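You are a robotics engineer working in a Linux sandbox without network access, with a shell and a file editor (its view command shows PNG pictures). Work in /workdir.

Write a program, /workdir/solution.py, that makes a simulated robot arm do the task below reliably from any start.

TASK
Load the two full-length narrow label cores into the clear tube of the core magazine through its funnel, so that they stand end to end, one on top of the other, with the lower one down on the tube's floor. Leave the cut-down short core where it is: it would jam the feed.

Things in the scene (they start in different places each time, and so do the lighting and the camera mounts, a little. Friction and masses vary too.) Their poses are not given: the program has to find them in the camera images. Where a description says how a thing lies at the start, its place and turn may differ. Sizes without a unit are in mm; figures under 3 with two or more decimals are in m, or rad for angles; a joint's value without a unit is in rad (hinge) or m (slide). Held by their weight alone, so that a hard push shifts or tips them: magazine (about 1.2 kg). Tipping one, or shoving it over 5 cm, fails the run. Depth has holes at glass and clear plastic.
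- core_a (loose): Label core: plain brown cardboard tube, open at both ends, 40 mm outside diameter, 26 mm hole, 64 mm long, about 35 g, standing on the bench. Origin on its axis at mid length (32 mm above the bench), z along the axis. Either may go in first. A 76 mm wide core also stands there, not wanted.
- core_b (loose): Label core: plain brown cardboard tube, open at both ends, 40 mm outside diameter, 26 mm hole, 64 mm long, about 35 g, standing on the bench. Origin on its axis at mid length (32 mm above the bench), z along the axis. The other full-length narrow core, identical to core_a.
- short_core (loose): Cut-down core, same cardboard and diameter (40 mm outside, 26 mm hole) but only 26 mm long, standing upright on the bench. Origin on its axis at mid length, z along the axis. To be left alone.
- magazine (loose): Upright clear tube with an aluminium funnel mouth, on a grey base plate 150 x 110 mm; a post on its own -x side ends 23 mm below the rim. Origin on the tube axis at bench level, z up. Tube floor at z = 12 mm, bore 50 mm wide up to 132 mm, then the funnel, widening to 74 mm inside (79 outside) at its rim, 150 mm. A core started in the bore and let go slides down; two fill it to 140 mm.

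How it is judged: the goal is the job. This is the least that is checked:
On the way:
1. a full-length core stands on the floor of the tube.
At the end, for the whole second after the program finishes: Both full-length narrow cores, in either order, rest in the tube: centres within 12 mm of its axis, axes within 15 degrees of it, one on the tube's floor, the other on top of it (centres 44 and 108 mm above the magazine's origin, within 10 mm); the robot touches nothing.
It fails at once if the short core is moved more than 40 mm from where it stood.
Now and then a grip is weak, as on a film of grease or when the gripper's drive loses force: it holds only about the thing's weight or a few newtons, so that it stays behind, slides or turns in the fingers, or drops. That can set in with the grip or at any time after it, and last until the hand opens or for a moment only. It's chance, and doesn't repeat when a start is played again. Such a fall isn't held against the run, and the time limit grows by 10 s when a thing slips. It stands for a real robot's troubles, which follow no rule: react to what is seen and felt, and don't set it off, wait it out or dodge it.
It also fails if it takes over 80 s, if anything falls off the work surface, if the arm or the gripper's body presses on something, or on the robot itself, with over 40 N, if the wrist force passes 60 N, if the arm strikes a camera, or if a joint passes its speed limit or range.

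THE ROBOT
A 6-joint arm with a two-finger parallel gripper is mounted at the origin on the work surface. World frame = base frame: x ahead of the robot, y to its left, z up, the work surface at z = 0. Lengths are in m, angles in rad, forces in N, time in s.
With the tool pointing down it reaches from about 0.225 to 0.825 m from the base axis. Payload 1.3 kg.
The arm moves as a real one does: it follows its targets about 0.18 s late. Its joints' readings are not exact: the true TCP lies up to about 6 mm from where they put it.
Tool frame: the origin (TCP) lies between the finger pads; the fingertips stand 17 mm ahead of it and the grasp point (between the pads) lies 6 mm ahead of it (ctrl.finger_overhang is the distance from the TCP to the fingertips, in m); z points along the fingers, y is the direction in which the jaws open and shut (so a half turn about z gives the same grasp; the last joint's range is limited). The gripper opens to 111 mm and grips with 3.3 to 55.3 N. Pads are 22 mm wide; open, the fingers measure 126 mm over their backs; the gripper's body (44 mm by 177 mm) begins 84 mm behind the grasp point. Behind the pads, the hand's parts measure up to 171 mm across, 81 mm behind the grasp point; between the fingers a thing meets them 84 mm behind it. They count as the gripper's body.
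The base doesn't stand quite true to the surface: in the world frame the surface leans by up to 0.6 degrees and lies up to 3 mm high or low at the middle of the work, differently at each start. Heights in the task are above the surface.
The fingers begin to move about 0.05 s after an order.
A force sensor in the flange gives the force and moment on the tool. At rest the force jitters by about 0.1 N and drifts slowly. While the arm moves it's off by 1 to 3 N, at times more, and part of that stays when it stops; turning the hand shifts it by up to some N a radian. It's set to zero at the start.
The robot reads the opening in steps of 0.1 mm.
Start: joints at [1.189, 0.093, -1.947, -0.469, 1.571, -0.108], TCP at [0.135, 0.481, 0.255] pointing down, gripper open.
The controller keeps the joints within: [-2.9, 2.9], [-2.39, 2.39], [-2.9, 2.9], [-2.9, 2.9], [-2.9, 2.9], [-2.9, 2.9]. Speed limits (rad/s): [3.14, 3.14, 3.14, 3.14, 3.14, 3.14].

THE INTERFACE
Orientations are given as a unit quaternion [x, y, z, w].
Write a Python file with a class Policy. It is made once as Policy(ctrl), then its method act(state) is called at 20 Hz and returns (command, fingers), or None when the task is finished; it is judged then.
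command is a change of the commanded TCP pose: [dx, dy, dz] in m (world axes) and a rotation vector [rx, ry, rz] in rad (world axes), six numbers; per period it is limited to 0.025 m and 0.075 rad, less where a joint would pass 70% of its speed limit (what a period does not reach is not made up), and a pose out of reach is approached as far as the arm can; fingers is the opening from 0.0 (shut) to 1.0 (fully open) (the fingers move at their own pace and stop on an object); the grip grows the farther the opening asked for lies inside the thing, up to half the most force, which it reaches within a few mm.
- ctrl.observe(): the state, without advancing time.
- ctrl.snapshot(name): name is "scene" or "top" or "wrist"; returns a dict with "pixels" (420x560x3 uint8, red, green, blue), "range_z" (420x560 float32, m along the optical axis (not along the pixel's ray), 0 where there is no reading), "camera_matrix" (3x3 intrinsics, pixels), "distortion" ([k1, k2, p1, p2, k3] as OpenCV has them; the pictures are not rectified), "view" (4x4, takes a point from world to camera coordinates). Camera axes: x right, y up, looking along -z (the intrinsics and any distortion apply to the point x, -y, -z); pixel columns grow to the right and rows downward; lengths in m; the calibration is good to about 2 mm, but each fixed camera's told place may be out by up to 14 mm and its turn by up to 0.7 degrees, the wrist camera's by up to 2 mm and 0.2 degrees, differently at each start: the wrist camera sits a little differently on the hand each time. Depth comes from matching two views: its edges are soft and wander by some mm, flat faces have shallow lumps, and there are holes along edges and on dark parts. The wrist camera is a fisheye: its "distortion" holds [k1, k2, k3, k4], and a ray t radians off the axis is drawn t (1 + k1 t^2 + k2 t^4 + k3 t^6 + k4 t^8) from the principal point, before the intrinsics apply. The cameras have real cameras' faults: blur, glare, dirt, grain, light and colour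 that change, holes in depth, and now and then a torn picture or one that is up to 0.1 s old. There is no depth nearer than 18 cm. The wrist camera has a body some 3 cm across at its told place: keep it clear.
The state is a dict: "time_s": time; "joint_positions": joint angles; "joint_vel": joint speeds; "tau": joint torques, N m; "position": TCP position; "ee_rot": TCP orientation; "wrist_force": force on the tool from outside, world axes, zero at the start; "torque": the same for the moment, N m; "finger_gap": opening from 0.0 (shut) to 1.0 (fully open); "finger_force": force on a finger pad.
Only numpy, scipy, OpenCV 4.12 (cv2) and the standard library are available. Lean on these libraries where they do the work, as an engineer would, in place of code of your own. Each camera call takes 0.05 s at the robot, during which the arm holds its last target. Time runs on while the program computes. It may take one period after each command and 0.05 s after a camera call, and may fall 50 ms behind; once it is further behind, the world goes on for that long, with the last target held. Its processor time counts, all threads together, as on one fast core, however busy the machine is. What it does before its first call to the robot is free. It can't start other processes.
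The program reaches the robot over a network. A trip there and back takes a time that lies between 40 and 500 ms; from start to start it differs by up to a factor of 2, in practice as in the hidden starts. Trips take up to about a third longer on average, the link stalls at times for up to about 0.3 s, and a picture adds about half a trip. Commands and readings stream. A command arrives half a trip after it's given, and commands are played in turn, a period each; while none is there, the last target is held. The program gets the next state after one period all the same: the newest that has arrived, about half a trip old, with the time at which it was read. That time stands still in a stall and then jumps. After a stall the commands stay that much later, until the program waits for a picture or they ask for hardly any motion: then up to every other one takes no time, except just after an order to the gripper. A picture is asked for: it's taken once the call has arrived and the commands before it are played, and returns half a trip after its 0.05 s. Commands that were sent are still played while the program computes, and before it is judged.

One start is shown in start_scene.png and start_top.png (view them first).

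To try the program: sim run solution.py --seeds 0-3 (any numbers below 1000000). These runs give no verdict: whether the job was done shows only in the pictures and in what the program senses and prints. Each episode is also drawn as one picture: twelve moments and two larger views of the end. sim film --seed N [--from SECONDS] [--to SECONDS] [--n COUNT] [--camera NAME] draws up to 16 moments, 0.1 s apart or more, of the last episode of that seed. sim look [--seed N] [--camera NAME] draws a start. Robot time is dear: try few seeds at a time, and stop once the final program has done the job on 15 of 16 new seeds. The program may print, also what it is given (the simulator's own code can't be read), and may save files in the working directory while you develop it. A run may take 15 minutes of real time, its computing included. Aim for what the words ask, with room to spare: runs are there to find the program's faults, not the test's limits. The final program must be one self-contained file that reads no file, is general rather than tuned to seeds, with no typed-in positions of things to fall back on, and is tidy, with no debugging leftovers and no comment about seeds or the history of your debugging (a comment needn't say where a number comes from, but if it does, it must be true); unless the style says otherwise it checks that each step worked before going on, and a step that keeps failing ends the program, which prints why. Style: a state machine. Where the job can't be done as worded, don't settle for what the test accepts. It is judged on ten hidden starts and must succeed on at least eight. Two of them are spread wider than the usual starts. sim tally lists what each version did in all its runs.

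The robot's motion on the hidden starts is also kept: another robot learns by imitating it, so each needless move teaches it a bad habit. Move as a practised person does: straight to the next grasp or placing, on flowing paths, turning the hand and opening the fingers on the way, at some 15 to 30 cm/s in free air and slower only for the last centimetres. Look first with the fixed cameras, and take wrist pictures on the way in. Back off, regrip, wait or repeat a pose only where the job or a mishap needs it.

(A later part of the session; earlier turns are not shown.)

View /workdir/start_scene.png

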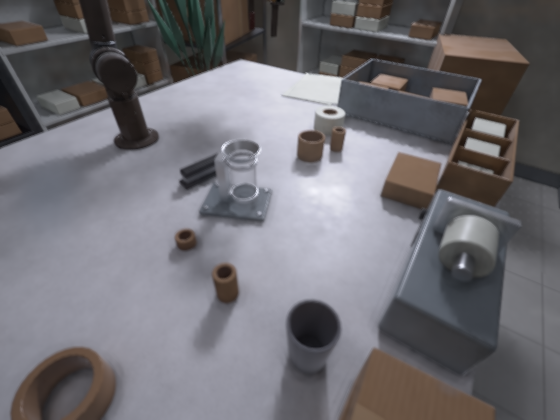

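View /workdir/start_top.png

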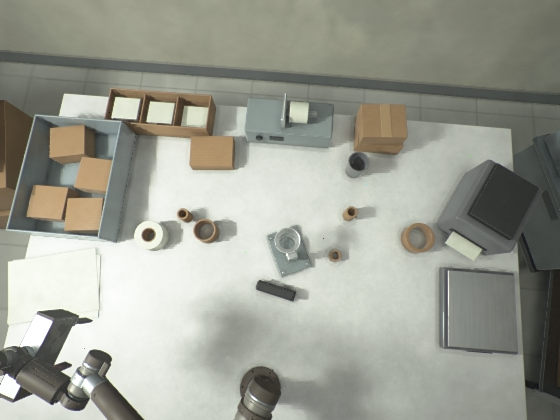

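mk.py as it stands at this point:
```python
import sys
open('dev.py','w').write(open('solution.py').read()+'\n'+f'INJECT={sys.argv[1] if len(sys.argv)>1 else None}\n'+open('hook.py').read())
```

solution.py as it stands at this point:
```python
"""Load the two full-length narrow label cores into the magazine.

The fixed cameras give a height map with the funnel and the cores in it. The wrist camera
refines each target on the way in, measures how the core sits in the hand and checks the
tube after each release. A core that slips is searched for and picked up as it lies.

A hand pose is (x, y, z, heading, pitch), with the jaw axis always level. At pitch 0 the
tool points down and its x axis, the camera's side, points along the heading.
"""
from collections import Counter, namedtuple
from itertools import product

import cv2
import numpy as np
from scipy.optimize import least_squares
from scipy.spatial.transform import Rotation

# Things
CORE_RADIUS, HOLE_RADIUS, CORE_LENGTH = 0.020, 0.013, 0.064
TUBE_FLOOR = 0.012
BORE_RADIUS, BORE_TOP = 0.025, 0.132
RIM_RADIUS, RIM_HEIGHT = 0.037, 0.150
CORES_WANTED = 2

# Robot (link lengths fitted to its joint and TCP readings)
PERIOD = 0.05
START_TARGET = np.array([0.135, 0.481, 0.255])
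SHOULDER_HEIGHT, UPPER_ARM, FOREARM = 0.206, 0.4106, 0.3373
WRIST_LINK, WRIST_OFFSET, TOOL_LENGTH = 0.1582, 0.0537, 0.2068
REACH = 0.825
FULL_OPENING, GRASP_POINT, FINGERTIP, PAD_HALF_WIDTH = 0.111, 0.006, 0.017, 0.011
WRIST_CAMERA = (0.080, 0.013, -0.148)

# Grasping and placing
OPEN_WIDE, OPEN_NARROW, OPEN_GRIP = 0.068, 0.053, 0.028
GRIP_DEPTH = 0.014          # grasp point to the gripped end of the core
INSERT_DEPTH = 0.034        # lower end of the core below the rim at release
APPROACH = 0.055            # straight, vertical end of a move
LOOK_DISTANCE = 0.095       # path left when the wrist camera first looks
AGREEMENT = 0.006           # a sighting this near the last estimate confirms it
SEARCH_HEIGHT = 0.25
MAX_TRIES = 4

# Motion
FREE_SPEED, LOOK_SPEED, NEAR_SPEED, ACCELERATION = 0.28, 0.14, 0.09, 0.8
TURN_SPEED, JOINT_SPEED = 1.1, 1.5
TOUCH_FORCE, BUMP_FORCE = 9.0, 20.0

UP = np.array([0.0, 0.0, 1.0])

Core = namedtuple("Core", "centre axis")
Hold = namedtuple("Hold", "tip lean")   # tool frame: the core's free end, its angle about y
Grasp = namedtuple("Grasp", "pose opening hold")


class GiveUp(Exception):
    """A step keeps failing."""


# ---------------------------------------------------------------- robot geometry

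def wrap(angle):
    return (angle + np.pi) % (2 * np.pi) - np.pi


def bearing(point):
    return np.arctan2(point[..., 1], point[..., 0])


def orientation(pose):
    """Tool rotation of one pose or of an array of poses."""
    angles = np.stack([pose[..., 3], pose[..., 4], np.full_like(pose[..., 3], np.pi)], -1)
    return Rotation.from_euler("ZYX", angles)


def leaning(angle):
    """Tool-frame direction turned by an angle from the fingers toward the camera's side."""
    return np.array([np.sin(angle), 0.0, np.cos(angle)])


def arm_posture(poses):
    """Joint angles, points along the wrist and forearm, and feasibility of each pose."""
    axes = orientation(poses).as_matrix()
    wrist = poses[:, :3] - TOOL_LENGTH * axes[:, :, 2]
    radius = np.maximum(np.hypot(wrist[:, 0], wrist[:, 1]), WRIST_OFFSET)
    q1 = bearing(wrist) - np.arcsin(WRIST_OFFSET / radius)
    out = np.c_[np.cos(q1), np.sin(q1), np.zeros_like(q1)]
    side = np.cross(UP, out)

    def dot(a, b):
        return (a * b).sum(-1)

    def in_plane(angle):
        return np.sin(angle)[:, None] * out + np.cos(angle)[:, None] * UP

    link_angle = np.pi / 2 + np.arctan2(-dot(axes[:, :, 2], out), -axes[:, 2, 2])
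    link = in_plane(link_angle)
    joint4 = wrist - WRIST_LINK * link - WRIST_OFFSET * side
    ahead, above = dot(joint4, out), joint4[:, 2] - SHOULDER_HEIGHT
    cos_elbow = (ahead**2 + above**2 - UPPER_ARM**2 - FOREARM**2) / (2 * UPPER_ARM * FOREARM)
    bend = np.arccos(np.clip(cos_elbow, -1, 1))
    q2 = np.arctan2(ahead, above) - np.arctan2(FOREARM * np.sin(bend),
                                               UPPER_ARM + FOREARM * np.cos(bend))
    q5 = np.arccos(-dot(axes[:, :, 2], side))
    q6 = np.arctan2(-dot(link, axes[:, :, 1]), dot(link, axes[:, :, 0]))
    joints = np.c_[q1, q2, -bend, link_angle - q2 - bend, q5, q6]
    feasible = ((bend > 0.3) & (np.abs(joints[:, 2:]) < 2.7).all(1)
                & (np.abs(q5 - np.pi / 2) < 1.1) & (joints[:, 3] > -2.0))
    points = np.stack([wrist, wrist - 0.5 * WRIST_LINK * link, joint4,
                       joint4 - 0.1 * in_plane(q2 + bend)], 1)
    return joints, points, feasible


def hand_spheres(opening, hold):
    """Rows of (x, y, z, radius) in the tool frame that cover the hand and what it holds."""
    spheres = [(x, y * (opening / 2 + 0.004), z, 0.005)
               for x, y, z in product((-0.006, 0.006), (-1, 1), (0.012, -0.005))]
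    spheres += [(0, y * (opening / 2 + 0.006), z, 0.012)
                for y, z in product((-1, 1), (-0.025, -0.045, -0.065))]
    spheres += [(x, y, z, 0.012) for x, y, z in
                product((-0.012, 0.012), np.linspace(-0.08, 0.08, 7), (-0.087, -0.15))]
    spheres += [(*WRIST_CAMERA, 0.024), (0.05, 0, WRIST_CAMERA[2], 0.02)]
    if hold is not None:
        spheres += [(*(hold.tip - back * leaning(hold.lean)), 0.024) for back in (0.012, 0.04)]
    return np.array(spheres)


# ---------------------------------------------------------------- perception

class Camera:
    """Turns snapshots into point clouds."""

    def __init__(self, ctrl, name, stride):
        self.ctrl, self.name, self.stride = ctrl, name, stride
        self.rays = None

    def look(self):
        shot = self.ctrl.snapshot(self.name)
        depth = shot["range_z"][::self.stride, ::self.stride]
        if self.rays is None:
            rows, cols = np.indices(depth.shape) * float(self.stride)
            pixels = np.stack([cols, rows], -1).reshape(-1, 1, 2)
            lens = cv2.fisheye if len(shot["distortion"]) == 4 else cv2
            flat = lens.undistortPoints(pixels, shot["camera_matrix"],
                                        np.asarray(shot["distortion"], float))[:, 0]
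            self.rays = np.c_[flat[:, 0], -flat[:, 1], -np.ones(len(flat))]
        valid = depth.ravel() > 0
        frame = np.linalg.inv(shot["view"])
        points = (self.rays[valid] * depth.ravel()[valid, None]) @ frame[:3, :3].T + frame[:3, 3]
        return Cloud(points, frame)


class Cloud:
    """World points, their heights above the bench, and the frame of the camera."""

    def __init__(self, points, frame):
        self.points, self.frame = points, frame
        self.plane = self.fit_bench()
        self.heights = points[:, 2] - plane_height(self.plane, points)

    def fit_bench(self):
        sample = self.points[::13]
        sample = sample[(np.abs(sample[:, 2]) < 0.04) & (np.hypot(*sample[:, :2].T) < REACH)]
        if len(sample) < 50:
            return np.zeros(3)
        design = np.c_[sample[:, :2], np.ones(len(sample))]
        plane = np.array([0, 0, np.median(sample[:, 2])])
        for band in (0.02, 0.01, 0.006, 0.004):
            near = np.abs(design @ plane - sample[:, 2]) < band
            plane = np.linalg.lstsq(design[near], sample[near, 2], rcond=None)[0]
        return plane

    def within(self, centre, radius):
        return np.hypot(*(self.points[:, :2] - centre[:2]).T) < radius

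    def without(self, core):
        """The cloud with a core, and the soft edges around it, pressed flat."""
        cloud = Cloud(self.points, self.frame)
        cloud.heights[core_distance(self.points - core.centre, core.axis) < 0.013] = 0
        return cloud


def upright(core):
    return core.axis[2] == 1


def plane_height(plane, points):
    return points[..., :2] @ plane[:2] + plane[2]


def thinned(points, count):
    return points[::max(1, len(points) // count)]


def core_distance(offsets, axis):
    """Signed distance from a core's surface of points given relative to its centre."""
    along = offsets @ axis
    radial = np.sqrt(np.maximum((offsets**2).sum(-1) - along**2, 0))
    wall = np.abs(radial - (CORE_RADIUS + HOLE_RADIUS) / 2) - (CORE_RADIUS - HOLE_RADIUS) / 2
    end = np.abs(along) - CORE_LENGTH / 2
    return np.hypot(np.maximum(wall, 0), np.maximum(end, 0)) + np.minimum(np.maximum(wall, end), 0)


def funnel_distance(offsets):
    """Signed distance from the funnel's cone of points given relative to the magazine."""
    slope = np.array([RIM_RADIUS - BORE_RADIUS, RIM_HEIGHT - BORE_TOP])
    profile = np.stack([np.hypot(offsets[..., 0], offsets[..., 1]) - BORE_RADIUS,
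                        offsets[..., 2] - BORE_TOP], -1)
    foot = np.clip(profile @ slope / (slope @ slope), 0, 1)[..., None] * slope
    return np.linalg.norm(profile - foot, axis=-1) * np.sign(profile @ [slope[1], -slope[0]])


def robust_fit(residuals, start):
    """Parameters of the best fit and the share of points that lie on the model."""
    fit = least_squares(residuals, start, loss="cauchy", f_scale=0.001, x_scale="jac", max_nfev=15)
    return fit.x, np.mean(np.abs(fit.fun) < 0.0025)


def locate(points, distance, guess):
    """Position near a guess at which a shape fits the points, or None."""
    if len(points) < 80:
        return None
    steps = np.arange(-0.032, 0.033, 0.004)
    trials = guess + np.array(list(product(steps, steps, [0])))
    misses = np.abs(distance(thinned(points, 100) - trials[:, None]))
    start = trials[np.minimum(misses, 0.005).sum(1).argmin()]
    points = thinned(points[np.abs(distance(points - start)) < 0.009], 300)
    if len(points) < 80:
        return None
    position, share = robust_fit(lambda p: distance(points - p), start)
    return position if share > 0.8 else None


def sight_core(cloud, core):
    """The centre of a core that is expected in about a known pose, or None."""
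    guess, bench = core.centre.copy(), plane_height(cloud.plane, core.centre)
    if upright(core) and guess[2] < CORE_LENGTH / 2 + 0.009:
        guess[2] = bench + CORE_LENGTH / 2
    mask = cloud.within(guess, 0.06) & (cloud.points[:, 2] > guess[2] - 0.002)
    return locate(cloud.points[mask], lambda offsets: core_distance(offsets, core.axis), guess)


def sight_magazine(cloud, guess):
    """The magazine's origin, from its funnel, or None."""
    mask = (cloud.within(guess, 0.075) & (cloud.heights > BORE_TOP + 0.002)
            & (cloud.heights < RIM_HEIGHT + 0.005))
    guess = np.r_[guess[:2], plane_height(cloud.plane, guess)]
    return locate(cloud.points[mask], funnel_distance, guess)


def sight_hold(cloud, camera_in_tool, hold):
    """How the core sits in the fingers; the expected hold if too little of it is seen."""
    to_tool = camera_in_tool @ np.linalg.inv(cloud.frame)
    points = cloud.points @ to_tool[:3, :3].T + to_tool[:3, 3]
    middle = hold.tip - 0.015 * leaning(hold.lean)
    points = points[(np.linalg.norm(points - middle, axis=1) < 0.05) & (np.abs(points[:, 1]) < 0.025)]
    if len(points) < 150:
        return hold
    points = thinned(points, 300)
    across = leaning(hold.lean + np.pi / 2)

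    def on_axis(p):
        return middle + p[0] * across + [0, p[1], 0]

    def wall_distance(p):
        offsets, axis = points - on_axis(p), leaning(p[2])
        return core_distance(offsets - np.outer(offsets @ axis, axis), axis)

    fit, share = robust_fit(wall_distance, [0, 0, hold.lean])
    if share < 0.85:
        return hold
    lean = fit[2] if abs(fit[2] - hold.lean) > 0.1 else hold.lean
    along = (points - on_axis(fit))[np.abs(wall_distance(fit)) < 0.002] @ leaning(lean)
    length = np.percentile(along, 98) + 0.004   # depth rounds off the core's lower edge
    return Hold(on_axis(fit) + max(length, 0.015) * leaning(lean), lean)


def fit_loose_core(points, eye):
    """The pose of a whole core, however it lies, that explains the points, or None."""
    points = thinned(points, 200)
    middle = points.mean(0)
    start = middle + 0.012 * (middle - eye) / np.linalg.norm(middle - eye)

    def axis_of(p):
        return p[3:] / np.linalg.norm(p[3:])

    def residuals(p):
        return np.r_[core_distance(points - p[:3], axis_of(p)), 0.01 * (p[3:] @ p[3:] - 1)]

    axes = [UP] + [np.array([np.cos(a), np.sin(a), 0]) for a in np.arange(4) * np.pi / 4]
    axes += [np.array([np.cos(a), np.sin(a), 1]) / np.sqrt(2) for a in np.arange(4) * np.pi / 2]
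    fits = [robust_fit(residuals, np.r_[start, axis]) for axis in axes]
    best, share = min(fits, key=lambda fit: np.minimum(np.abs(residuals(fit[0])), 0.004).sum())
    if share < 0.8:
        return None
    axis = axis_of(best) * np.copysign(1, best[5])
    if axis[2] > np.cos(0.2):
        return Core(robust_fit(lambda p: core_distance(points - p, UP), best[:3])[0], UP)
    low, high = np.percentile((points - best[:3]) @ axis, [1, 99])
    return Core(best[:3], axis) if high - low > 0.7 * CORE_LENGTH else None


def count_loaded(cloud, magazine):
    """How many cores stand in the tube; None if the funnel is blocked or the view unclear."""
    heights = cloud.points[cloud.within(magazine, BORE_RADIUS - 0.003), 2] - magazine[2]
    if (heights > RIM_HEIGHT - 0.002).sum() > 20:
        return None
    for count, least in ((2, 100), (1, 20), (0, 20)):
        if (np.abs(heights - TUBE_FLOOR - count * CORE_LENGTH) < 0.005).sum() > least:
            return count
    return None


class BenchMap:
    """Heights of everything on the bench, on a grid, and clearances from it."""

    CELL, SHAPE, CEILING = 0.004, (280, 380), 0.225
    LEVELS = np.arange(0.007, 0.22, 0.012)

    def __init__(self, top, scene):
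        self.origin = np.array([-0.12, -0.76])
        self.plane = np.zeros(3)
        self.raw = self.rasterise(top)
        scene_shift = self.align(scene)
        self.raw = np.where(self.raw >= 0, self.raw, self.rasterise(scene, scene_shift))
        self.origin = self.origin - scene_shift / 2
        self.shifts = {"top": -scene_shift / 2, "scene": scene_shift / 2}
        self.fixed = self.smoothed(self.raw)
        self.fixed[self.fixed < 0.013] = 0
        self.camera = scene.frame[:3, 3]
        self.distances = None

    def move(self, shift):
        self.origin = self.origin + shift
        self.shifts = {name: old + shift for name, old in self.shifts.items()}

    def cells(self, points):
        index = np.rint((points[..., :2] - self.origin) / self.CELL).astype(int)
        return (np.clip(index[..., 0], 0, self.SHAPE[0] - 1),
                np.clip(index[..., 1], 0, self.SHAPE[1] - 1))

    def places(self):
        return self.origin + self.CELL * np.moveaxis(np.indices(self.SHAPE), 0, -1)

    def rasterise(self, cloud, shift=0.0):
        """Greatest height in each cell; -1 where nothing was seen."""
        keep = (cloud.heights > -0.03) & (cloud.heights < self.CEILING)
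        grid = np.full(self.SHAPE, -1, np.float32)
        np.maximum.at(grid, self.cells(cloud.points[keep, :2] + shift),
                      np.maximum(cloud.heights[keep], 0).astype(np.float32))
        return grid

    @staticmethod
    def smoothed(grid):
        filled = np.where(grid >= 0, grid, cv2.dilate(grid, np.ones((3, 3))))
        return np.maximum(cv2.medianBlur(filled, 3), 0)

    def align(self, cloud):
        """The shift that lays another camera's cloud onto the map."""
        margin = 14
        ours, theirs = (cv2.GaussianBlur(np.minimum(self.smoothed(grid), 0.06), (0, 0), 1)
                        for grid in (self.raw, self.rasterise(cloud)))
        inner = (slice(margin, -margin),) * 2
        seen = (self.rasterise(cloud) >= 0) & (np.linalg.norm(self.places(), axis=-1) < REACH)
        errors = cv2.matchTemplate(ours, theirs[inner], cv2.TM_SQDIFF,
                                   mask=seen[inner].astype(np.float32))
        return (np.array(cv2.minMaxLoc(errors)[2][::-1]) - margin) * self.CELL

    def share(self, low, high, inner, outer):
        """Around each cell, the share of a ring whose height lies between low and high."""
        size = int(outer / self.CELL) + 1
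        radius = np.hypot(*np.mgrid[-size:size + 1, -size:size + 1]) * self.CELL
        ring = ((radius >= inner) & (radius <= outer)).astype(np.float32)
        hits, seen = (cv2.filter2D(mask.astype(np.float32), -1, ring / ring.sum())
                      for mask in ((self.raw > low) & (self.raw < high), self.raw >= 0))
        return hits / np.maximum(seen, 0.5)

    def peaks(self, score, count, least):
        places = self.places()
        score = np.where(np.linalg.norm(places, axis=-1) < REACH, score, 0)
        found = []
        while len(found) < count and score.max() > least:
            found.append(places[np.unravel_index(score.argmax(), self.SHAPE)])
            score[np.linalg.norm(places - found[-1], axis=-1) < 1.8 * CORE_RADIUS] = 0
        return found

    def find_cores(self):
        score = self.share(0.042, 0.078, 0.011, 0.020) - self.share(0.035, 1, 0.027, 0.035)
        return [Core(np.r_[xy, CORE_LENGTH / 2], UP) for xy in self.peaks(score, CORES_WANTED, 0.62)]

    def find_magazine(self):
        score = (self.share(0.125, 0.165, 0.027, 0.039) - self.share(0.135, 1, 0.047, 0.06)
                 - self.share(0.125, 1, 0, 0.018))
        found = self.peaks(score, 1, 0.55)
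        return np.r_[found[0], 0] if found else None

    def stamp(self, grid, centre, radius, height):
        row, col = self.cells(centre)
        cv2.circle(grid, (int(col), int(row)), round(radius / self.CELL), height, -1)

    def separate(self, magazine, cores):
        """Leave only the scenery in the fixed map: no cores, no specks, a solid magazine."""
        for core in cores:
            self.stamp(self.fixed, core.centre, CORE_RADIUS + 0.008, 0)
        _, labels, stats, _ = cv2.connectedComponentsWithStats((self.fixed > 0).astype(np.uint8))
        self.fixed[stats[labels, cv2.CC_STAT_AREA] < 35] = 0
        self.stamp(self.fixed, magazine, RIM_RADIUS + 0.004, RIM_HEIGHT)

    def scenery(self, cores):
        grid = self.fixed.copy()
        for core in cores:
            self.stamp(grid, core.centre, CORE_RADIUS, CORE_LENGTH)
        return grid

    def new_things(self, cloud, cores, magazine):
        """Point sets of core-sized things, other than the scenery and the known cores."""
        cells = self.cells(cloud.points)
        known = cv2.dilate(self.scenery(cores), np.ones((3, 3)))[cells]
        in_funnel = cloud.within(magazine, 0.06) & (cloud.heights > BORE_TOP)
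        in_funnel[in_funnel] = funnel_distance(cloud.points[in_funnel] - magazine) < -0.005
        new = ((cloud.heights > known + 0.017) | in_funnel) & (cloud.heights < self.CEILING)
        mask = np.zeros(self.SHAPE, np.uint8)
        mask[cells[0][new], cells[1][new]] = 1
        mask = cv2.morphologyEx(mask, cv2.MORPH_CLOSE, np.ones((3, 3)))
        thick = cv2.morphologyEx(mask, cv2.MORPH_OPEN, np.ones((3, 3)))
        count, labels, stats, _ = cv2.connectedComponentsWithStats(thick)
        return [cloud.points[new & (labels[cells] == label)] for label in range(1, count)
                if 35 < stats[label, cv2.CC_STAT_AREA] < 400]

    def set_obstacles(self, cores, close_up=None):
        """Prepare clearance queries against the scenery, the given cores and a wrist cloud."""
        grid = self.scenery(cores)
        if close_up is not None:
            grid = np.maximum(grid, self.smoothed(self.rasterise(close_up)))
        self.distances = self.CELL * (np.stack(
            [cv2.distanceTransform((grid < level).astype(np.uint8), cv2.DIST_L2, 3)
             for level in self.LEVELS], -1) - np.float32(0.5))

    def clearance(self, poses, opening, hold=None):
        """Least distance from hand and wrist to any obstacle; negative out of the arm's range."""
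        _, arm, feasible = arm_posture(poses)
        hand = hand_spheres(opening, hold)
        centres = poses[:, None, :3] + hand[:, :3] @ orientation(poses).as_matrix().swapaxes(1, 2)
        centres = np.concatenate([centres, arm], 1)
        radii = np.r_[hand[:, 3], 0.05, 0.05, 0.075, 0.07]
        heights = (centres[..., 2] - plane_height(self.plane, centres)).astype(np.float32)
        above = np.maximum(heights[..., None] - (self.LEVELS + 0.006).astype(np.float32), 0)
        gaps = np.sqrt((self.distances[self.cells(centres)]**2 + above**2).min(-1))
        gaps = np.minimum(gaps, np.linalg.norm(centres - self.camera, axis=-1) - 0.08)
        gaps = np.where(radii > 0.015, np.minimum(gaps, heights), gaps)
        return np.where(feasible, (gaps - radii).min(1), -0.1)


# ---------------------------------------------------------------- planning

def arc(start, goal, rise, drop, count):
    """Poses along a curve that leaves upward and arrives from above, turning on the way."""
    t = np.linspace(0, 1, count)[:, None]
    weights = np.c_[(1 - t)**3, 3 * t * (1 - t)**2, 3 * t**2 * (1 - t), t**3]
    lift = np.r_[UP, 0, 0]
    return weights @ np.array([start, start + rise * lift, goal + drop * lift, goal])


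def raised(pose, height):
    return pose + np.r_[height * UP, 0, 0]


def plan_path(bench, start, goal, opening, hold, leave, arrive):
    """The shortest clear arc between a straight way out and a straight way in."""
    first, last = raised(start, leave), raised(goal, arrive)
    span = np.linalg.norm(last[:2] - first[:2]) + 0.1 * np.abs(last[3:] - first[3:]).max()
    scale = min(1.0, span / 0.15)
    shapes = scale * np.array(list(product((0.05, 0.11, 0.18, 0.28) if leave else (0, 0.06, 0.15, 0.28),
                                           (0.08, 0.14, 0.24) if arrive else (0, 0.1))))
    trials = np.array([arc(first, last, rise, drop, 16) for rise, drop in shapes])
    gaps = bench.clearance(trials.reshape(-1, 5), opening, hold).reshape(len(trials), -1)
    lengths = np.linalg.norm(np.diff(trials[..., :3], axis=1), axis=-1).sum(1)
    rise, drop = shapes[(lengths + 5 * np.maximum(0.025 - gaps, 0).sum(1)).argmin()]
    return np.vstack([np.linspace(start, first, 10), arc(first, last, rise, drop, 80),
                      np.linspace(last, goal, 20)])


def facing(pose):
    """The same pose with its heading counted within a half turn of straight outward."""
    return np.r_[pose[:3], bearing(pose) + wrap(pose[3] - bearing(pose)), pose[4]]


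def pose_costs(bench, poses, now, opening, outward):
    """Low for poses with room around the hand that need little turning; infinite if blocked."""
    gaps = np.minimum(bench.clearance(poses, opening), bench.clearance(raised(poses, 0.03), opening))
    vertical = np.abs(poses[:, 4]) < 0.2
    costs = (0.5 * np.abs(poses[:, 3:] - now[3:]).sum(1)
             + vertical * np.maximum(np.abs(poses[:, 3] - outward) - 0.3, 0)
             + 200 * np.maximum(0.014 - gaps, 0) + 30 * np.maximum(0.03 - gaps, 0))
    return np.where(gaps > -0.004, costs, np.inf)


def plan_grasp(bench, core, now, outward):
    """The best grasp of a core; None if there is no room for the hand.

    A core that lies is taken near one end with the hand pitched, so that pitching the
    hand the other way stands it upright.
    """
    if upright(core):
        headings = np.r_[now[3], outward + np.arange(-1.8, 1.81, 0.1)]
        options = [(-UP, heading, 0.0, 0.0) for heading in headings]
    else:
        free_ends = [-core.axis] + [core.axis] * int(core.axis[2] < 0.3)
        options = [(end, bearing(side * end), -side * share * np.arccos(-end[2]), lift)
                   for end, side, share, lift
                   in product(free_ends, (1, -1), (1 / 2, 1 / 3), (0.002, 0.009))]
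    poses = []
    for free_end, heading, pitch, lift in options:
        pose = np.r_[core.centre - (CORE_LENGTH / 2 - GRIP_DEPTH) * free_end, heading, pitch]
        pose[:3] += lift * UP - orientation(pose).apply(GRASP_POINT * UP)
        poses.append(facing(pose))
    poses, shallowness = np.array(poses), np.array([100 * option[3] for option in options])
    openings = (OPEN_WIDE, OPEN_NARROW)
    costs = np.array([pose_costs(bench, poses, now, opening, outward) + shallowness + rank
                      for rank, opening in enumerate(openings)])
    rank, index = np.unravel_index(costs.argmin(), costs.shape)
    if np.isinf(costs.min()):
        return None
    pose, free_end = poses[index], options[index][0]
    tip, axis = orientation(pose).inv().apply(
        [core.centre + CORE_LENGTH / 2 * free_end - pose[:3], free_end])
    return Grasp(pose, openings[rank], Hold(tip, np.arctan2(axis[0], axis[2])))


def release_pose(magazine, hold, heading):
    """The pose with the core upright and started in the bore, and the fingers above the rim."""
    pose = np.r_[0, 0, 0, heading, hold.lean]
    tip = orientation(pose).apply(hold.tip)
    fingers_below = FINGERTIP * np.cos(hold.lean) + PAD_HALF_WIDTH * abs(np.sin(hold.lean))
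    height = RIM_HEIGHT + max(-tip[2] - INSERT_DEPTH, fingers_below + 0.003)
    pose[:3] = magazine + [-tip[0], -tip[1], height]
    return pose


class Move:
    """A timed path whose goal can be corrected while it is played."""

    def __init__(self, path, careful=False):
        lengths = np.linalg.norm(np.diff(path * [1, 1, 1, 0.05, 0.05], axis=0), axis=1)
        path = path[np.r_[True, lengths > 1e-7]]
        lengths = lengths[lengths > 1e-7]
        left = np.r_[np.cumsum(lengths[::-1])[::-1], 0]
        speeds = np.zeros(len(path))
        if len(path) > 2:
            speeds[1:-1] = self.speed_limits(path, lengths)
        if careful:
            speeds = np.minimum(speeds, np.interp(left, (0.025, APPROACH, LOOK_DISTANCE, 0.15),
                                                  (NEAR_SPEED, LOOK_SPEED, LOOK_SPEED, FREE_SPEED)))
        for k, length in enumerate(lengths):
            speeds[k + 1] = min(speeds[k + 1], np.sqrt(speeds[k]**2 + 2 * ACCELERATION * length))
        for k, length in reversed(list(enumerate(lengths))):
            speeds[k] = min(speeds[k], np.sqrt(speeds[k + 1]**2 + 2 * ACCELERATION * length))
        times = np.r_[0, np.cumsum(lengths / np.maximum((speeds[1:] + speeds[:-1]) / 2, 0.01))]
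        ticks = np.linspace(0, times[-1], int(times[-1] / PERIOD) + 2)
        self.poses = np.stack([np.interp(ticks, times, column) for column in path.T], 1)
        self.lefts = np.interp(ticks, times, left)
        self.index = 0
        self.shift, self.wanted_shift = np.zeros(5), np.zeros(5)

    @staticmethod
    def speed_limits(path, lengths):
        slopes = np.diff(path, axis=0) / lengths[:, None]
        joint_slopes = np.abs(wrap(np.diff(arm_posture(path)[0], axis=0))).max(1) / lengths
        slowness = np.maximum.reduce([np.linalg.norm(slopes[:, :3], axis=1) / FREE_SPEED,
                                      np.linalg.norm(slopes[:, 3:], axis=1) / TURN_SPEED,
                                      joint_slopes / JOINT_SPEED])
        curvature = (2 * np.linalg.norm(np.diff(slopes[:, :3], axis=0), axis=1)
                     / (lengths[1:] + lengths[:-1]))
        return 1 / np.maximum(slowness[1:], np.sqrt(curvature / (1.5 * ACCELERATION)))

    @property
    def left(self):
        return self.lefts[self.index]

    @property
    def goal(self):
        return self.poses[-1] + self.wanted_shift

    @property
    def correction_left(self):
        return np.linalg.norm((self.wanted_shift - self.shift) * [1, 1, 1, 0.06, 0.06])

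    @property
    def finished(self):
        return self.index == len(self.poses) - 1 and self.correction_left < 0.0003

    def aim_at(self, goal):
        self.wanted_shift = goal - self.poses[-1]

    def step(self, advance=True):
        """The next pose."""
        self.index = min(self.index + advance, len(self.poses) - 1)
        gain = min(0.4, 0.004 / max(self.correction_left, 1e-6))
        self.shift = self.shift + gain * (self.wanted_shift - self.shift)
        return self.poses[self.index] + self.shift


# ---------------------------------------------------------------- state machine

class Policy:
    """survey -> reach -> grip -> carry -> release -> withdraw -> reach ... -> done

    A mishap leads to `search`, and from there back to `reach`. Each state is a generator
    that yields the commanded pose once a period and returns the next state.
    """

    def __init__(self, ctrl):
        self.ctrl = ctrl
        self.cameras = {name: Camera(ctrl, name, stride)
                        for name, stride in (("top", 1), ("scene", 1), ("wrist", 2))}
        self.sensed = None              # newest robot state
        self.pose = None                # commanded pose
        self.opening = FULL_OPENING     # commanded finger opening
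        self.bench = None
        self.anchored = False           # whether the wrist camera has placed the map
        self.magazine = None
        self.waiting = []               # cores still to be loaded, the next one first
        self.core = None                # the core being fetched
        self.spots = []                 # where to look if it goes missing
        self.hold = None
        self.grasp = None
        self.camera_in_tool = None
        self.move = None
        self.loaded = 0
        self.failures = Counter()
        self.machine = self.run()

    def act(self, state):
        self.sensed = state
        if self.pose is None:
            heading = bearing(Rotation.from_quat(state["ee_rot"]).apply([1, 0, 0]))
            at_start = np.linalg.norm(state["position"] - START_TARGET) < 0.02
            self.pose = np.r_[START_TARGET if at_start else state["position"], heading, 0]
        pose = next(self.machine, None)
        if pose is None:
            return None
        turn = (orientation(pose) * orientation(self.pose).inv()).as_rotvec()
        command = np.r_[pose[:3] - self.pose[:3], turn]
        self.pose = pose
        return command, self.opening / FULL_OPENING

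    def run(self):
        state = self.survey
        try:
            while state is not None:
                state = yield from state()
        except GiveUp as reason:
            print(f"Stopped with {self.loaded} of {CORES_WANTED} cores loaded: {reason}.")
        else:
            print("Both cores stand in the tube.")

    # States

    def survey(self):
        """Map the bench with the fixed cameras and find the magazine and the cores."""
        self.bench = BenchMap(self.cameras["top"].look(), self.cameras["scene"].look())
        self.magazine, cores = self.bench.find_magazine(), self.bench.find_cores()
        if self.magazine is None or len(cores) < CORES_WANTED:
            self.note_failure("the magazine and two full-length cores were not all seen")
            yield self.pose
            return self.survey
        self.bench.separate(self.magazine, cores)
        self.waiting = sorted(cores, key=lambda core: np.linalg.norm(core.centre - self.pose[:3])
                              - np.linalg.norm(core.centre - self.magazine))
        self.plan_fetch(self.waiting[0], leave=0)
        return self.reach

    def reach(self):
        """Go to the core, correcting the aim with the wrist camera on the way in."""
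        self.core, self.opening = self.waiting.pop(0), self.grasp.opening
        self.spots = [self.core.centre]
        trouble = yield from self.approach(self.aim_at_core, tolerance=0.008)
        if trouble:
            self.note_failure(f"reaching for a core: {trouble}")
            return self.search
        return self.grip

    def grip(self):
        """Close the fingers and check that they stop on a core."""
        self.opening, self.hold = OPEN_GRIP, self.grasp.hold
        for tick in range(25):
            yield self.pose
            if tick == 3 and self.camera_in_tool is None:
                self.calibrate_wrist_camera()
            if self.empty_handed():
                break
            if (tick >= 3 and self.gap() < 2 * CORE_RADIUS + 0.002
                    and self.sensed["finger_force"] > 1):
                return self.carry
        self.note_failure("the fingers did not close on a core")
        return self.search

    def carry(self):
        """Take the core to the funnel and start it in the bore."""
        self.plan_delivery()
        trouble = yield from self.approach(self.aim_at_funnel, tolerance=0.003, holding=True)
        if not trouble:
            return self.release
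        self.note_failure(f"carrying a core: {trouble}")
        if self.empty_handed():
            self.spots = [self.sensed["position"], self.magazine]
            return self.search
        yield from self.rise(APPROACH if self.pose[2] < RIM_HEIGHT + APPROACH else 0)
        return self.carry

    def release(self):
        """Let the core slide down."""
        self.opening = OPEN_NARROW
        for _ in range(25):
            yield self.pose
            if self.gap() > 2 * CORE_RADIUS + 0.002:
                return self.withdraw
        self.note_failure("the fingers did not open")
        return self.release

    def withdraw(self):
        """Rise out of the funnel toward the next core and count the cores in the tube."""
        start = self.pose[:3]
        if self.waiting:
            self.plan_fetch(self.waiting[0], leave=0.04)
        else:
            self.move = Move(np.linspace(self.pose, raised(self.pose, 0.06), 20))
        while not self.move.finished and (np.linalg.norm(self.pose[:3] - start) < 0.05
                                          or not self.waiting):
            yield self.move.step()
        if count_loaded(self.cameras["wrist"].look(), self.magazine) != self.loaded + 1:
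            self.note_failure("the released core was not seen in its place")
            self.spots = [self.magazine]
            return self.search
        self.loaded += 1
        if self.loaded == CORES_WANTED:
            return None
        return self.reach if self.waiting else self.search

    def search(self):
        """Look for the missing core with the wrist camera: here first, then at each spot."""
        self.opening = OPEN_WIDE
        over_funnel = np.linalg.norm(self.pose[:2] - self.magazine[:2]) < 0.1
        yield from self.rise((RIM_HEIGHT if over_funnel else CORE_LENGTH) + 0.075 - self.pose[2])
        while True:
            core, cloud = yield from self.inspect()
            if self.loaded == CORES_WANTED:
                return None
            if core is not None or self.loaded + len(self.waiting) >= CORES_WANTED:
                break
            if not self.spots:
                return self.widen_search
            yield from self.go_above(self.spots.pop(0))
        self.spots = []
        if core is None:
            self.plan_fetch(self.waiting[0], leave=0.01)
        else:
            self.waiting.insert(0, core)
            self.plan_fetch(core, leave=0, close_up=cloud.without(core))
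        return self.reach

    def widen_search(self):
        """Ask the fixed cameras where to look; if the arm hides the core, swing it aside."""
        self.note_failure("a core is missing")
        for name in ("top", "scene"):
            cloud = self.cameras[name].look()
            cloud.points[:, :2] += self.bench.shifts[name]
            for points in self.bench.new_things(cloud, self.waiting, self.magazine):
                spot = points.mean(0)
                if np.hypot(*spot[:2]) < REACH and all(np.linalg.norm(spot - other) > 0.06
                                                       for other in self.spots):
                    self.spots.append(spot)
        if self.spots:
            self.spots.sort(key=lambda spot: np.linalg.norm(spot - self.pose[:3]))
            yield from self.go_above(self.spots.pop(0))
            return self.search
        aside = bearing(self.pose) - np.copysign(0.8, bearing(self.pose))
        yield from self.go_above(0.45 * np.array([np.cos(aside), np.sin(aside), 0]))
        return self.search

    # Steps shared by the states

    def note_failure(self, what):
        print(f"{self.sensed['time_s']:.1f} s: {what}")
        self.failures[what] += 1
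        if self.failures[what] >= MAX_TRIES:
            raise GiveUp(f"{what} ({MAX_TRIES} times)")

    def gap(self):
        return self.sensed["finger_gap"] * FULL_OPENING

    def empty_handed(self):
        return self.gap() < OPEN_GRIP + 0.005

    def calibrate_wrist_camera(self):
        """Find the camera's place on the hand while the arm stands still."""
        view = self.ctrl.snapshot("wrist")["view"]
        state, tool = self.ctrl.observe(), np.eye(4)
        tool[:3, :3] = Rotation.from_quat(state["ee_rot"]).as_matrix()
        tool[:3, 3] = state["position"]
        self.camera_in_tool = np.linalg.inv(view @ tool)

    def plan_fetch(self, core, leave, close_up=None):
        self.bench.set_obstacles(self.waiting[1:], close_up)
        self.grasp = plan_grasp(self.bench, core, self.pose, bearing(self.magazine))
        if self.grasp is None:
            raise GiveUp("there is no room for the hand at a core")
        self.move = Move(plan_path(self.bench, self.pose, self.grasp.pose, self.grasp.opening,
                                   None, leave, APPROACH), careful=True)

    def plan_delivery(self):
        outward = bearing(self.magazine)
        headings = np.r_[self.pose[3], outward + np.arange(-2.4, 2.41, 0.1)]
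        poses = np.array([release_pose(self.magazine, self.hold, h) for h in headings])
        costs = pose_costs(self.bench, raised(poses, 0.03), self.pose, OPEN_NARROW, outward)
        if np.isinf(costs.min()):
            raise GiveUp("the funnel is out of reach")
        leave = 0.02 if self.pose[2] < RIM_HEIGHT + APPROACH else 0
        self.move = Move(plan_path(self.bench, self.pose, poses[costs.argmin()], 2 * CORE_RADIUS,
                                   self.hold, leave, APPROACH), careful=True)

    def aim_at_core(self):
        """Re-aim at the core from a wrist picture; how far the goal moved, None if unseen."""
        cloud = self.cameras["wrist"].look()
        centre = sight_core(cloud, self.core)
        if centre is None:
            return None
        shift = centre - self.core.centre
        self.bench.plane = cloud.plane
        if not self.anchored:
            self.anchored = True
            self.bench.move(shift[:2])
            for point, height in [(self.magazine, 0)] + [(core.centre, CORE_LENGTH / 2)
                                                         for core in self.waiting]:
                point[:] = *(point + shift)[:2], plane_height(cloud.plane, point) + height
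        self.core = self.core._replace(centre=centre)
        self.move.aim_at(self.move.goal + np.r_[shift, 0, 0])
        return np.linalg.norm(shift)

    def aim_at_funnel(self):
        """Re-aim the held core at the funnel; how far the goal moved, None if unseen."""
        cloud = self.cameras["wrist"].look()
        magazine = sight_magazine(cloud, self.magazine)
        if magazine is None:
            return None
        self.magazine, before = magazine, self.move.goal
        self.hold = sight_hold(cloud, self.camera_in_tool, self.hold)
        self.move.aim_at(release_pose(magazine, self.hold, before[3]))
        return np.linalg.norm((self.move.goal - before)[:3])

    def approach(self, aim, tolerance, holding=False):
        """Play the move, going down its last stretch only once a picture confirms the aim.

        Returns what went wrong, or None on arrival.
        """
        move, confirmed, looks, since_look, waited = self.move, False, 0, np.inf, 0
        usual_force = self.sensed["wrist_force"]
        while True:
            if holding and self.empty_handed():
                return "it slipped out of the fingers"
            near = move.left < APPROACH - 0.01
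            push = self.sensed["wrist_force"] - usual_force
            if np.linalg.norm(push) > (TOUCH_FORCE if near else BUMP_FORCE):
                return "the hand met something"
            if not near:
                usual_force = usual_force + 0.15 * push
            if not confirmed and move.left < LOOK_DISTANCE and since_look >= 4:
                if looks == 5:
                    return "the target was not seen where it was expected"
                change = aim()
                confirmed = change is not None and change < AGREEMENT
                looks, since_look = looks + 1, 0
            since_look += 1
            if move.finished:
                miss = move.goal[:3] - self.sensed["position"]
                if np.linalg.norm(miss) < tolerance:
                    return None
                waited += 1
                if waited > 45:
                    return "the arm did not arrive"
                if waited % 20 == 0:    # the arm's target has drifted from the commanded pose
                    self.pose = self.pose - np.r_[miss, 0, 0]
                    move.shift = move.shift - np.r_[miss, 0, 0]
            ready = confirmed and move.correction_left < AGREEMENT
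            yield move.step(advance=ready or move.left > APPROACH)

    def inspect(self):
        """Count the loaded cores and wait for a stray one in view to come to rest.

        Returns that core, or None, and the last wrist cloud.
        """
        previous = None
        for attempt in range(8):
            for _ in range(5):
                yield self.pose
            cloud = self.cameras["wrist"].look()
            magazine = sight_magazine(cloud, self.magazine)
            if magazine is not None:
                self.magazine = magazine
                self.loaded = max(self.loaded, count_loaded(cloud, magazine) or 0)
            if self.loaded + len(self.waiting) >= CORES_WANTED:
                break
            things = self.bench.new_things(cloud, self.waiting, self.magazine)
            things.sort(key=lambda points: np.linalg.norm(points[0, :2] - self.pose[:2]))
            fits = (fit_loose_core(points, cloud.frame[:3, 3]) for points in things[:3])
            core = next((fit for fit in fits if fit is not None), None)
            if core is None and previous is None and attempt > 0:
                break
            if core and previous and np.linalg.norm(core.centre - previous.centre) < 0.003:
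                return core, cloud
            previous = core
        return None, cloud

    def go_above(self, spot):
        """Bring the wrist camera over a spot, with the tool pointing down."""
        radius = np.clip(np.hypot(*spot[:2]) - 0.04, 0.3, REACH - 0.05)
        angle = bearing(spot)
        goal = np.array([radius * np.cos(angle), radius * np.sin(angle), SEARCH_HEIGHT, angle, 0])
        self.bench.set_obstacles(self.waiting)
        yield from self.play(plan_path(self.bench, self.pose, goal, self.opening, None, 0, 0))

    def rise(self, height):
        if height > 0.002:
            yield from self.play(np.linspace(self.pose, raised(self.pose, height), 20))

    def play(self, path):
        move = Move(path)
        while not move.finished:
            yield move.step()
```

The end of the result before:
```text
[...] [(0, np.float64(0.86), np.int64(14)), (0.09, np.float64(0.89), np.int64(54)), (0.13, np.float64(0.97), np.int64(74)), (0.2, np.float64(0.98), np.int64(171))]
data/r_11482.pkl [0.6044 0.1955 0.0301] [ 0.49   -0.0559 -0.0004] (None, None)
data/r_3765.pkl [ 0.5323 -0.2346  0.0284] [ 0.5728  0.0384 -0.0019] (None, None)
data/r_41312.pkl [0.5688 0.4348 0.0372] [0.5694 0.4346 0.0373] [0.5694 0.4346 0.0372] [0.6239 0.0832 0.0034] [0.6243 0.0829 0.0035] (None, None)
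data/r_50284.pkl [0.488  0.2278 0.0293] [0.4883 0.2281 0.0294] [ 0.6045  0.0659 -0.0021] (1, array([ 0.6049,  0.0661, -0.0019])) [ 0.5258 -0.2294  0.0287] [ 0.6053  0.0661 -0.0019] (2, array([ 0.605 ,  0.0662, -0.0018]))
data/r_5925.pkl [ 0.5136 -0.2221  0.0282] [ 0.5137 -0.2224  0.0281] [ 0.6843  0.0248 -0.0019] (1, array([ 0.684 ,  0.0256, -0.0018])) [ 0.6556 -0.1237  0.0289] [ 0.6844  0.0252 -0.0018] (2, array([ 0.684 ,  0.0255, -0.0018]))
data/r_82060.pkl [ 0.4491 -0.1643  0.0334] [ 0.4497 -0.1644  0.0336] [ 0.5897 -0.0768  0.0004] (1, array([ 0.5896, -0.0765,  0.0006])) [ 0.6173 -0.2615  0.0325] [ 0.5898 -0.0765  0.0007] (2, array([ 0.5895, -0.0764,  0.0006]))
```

```bash
cd /workdir; cat > ed.py <<'E'
s=open('solution.py').read()
def rep(a,b):
    global s
    assert s.count(a)==1,(s.count(a),a);s=s.replace(a,b)
def between(a,b,new):
    global s
    i=s.index(a);j=s.index(b,i);s=s[:i]+new+s[j:]
def save(): open('solution.py','w').write(s)
E
python3 - <<'E'
from ed import *
rep('''def core_distance(offsets, axis):
    """Signed distance from a core's surface of points given relative to its centre."""''','''def core_distance(offsets, axis, solid=False):
    """Signed distance from a core's surface of points given relative to its centre.

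    Fitting the core as a solid first keeps its outside from being taken for its inside.
    """''')
rep('''    wall = np.abs(radial - (CORE_RADIUS + HOLE_RADIUS) / 2) - (CORE_RADIUS - HOLE_RADIUS) / 2
''','''    wall = radial - CORE_RADIUS if solid else np.maximum(radial - CORE_RADIUS, HOLE_RADIUS - radial)
''')
between("def robust_fit","def locate",'''def robust_fit(residuals, start, *args):
    """Parameters of the best fit and the share of points that lie on the model."""
    fit = least_squares(residuals, start, args=args, loss="cauchy", f_scale=0.001, x_scale="jac",
                        max_nfev=20)
    return fit.x, np.mean(np.abs(fit.fun) < 0.0025)


''')
rep('''    def wall_distance(p):
        offsets, axis = points - on_axis(p), leaning(p[2])
        return core_distance(offsets - np.outer(offsets @ axis, axis), axis)

    fit, share = robust_fit(wall_distance, [0, 0, hold.lean])
''','''    def wall_distance(p, solid=False):
        offsets, axis = points - on_axis(p), leaning(p[2])
        return core_distance(offsets - np.outer(offsets @ axis, axis), axis, solid)

    fit, share = robust_fit(wall_distance, robust_fit(wall_distance, [0, 0, hold.lean], True)[0])
''')
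rep('''    def residuals(p):
        return np.r_[core_distance(points - p[:3], axis_of(p)), 0.01''','''    def residuals(p, solid=False):
        return np.r_[core_distance(points - p[:3], axis_of(p), solid), 0.01''')
rep('''    fits = [robust_fit(residuals, np.r_[start, axis]) for axis in axes]
''','''    fits = [robust_fit(residuals, robust_fit(residuals, np.r_[start, axis], True)[0]) for axis in axes]
''')
rep('''    best, share = min(fits, key=lambda fit: np.minimum(np.abs(residuals(fit[0])), 0.004).sum())
''','''    best, share = min(fits, key=lambda fit: sum(np.minimum(np.abs(residuals(fit[0], solid)), 0.004).sum()
                                                for solid in (False, True)))
''')
rep('''    poses, shallowness = np.array(poses), np.array([100 * option[3] for option in options])
''','''    poses = np.array(poses)
    # Deep grasps are preferred, and so are those that leave little pitching for the funnel.
    drawbacks = np.array([100 * lift - 2 * abs(pitch) for _, _, pitch, lift in options])
''')
rep("+ shallowness + rank","+ drawbacks + rank")
between("            for points in self.bench.new_things(cloud, self.waiting, self.magazine):\n                spot","            yield from self.go_above(self.spots.pop(0))\n            return self.search\n        aside",'''            for points in self.bench.new_things(cloud, self.waiting, self.magazine):
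                spot = points.mean(0)
                if (0.2 < np.hypot(*spot[:2]) < REACH and spot[2] < 0.11
                        and all(np.linalg.norm(spot - other) > 0.06 for other in self.spots)):
                    self.spots.append(spot)
        if self.spots:
            self.spots = sorted(self.spots, key=lambda spot: spot[2])[:3]
''')
save()
E
OMP_NUM_THREADS=1 python3 off2.py | head -18; python3 mk.py "('z',0.16,0)"; sim run dev.py --seeds 6-7
```

```text
0.0035056365195626615 [0.6044 0.1961 0.0303]
wrist [(array([0.634 , 0.2917, 0.0337]), 503)]
   Core(centre=array([0.632 , 0.2943, 0.0177]), axis=array([ 0.2512, -0.9679,  0.002 ])) 0.07066448800000003
Grasp(pose=array([ 0.6265,  0.3158,  0.0239, -1.3169, -0.7864]), opening=0.068, hold=Hold(tip=array([0.034 , 0.    , 0.0427]), lean=np.float64(0.7863951697137348))) [0.6322 0.2937 0.0175]
top []
scene [(array([0.0253, 0.0623, 0.2016]), 136), (array([ 0.0403, -0.0095,  0.1912]), 527), (array([0.6323, 0.2868, 0.0303]), 175), (array([ 0.7687, -0.2457,  0.0799]), 129), (array([0.8744, 0.0287, 0.1499]), 17)]
[(0, np.float64(0.8), np.int64(35)), (0.09, np.float64(0.97), np.int64(62)), (0.13, np.float64(0.99), np.int64(97)), (0.2, np.float64(1.0), np.int64(112))]
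0.0040466250716805815 [ 0.5326 -0.2333  0.0283]
wrist [(array([ 0.56  , -0.1652,  0.0316]), 514)]
   Core(centre=array([ 0.5577, -0.1619,  0.0156]), axis=array([0.3943, 0.9189, 0.011 ])) 0.06883426599999987
Grasp(pose=array([ 0.5489, -0.1824,  0.0216,  1.1654, -0.7909]), opening=0.068, hold=Hold(tip=array([ 0.0341, -0.    ,  0.0426]), lean=np.float64(0.7908927659580273))) [ 0.5578 -0.1615  0.0156]
top [(array([ 0.5555, -0.1598,  0.0391]), 190), (array([0.5921, 0.0551, 0.152 ]), 87)]
scene [(array([ 0.5673, -0.1659,  0.029 ]), 582), (array([ 0.7443, -0.2413,  0.0757]), 194)]
[(0, np.float64(0.48), np.int64(29)), (0.09, np.float64(0.79), np.int64(62)), (0.13, np.float64(0.94), np.int64(100)), (0.2, np.float64(0.99), np.int64(120))]
0.013792558018985648 [0.5693 0.4351 0.0373]
wrist [(array([0.522 , 0.4893, 0.0414]), 517)]
   Core(centre=array([0.5182, 0.4888, 0.0254]), axis=array([-0.7074,  0.7067,  0.0079])) 0.07885432000000003
Grasp(pose=array([ 0.534 ,  0.4731,  0.0314, -0.7849,  0.7893]), opening=0.068, hold=Hold(tip=array([-0.0341, -0.    ,  0.0426]), lean=np.float64(-0.7893317607427257))) [0.5184 0.4886 0.0253]
seed 6: ran (26.32 s, 0.77 s of it while the program computed)
  peaks (forces smoothed over 0.04 s; joint_speed as a share of its limit): {'wrist_N': 7.33, 'joint_speed': 0.48}
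  printed:
    0.00 survey [0.135  0.481  0.255  1.3013 0.    ] 111.0 0.0
    0.00 reach [0.135  0.481  0.255  1.3013 0.    ] 111.0 0.0
        sight_core [0.5064 0.2693 0.0357]
    3.65 grip [0.5064 0.2692 0.0597 0.2396 0.    ] 68.0 0.0
    4.03 carry [0.5064 0.2692 0.0597 0.2396 0.    ] 39.3 27.7
    INJECT [0.5179 0.1856 0.1652]
    5.5 s: carrying a core: it slipped out of the fingers
    5.48 search [ 0.5533 -0.004   0.2431  0.113   0.    ] 30.2 0.0
        sight_magazine [ 0.5818 -0.1509  0.0023]
        count_loaded None
        fit_loose_core Core(centre=array([0.47  , 0.1451, 0.0237]), axis=array([-0.9225,  0.3858,  0.0118]))
        sight_magazine [ 0.5815 -0.151   0.0024]
        count_loaded None
        fit_loose_core None
        sight_magazine [ 0.5815 -0.1508  0.0024]
        count_loaded None
        fit_loose_core None
        sight_magazine [ 0.581  -0.151   0.0026]
        count_loaded None
        fit_loose_core Core(centre=array([0.4696, 0.1433, 0.0231]), axis=array([-0.9227,  0.3856,  0.0044]))
        sight_magazine [ 0.5811 -0.151   0.0027]
        count_loaded None
        fit_loose_core Core(centre=array([0.4693, 0.1436, 0.0231]), axis=array([-0.9235,  0.3835,  0.0062]))
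    8.35 reach [0.5008 0.0557 0.25   0.1107 0.    ] 68.0 0.0
        sight_core [0.4699 0.1423 0.0224]
    10.71 grip [ 0.4904  0.1338  0.0285 -0.3936  0.7885] 68.0 0.0
    11.06 carry [ 0.4904  0.1338  0.0285 -0.3936  0.7885] 39.6 27.7
        sight_magazine [ 0.5811 -0.1507  0.003 ]
        sight_hold Hold(tip=array([-0.0378,  0.0052,  0.0388]), lean=np.float64(-0.7884867468709619))
        sight_magazine [ 0.5803 -0.1508  0.0032]
        sight_hold Hold(tip=array([-0.0374,  0.0058,  0.0393]), lean=np.float64(-0.7884867468709619))
    14.2 s: carrying a core: the hand met something
    14.78 carry [ 0.5811 -0.1448  0.231  -0.3936 -0.7885] 39.6 27.6
        sight_magazine [ 0.581  -0.1512  0.0032]
        sight_hold Hold(tip=array([-0.0374,  0.0058,  0.0393]), lean=np.float64(-0.7884867468709619))
    15.88 release [ 0.5818 -0.1452  0.176  -0.3936 -0.7885] 39.6 27.6
    16.02 withdraw [ 0.5818 -0.1452  0.176  -0.3936 -0.7885] 42.2 0.0
        count_loaded None
    16.5 s: the released core was not seen in its place
    16.48 search [ 0.5802 -0.1522  0.2294 -0.3963 -0.7531] 52.9 0.0
        sight_magazine [ 0.5831 -0.1507  0.0033]
        count_loaded None
        sight_magazine [ 0.5831 -0.1511  0.0031]
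        count_loaded None
        sight_magazine [ 0.5845 -0.1518  0.0025]
        count_loaded 1
    18.73 reach [ 0.5423 -0.1411  0.25   -0.2545  0.    ] 68.0 0.0
        sight_core [ 0.5471 -0.2997  0.0345]
    21.29 grip [ 0.5471 -0.2997  0.0585 -0.1542  0.    ] 68.0 0.0
    21.64 carry [ 0.5471 -0.2997  0.0585 -0.1542  0.    ] 39.7 28.0
        sight_magazine [ 0.585  -0.1515  0.0029]
        sight_hold Hold(tip=array([-0.    , -0.    ,  0.0575]), lean=np.float64(-1.5407439555097887e-33))
    24.10 release [ 0.585  -0.1515  0.1765 -0.1542 -0.    ] 39.4 27.7
    24.30 withdraw [ 0.585  -0.1515  0.1765 -0.1542 -0.    ] 48.0 0.0
        count_loaded 2
    Both cores stand in the tube.
    tag 77633
seed 7: ran (17.17 s, 1.04 s of it while the program computed)
  peaks (forces smoothed over 0.04 s; joint_speed as a share of its limit): {'wrist_N': 2.58, 'joint_speed': 0.36}
  printed:
    0.00 survey [0.135 0.481 0.255 1.295 0.   ] 111.0 0.0
    0.00 reach [0.135 0.481 0.255 1.295 0.   ] 111.0 0.0
        sight_core [0.5852 0.1791 0.0346]
    3.87 grip [0.5852 0.1791 0.0586 0.9589 0.    ] 68.0 0.0
    4.31 carry [0.5852 0.1791 0.0586 0.9589 0.    ] 38.7 27.6
    4.9 s: carrying a core: it slipped out of the fingers
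    4.91 search [0.5883 0.1638 0.1729 0.8942 0.    ] 30.1 0.0
        sight_magazine [0.6127 0.0395 0.0027]
        count_loaded None
        sight_magazine None
        sight_magazine [0.6135 0.0359 0.0014]
        count_loaded None
        fit_loose_core None
        sight_magazine [0.6134 0.0361 0.0016]
        count_loaded None
        sight_magazine [0.614  0.036  0.0016]
        count_loaded 0
        fit_loose_core Core(centre=array([0.5803, 0.1714, 0.0341]), axis=array([0., 0., 1.]))
        sight_magazine [0.614  0.036  0.0016]
        count_loaded 0
        fit_loose_core Core(centre=array([0.5808, 0.179 , 0.0343]), axis=array([0., 0., 1.]))
        sight_magazine [0.6139 0.0359 0.0017]
        count_loaded 0
        fit_loose_core Core(centre=array([0.5808, 0.1781, 0.0342]), axis=array([0., 0., 1.]))
    9.65 reach [0.5733 0.0365 0.25   0.0636 0.    ] 68.0 0.0
        sight_core [0.5809 0.1783 0.0345]
    12.30 grip [ 0.5809  0.1783  0.0585 -0.2416  0.    ] 68.0 0.0
    12.70 carry [ 0.5809  0.1783  0.0585 -0.2416  0.    ] 39.1 6.0
    INJECT [0.5814 0.1645 0.1645]
        sight_magazine [0.614  0.0359 0.0016]
        sight_hold Hold(tip=array([ 0.   , -0.   ,  0.056]), lean=np.float64(0.0))
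    14.2 s: carrying a core: it slipped out of the fingers
    14.21 search [ 0.6113  0.0474  0.2576 -0.2416  0.    ] 28.9 0.0
        sight_magazine [0.6142 0.0356 0.0016]
        count_loaded 0
        fit_loose_core Core(centre=array([0.5333, 0.1301, 0.0219]), axis=array([-0.9576,  0.2881,  0.0056]))
        sight_magazine [0.6141 0.0357 0.0015]
        count_loaded 0
        fit_loose_core Core(centre=array([0.5322, 0.1273, 0.0214]), axis=array([ 0.9534, -0.3017,  0.0029]))
        sight_magazine [0.6141 0.0357 0.0015]
        count_loaded 0
        fit_loose_core Core(centre=array([0.5319, 0.1269, 0.0214]), axis=array([ 0.9558, -0.2939,  0.004 ]))
    Stopped with 0 of 2 cores loaded: there is no room for the hand at a core.
    tag 95708
seed 6 drawn, picture: /workdir/pics/film_17_6.png
seed 7 drawn, picture: /workdir/pics/film_17_7.png
2 run
```

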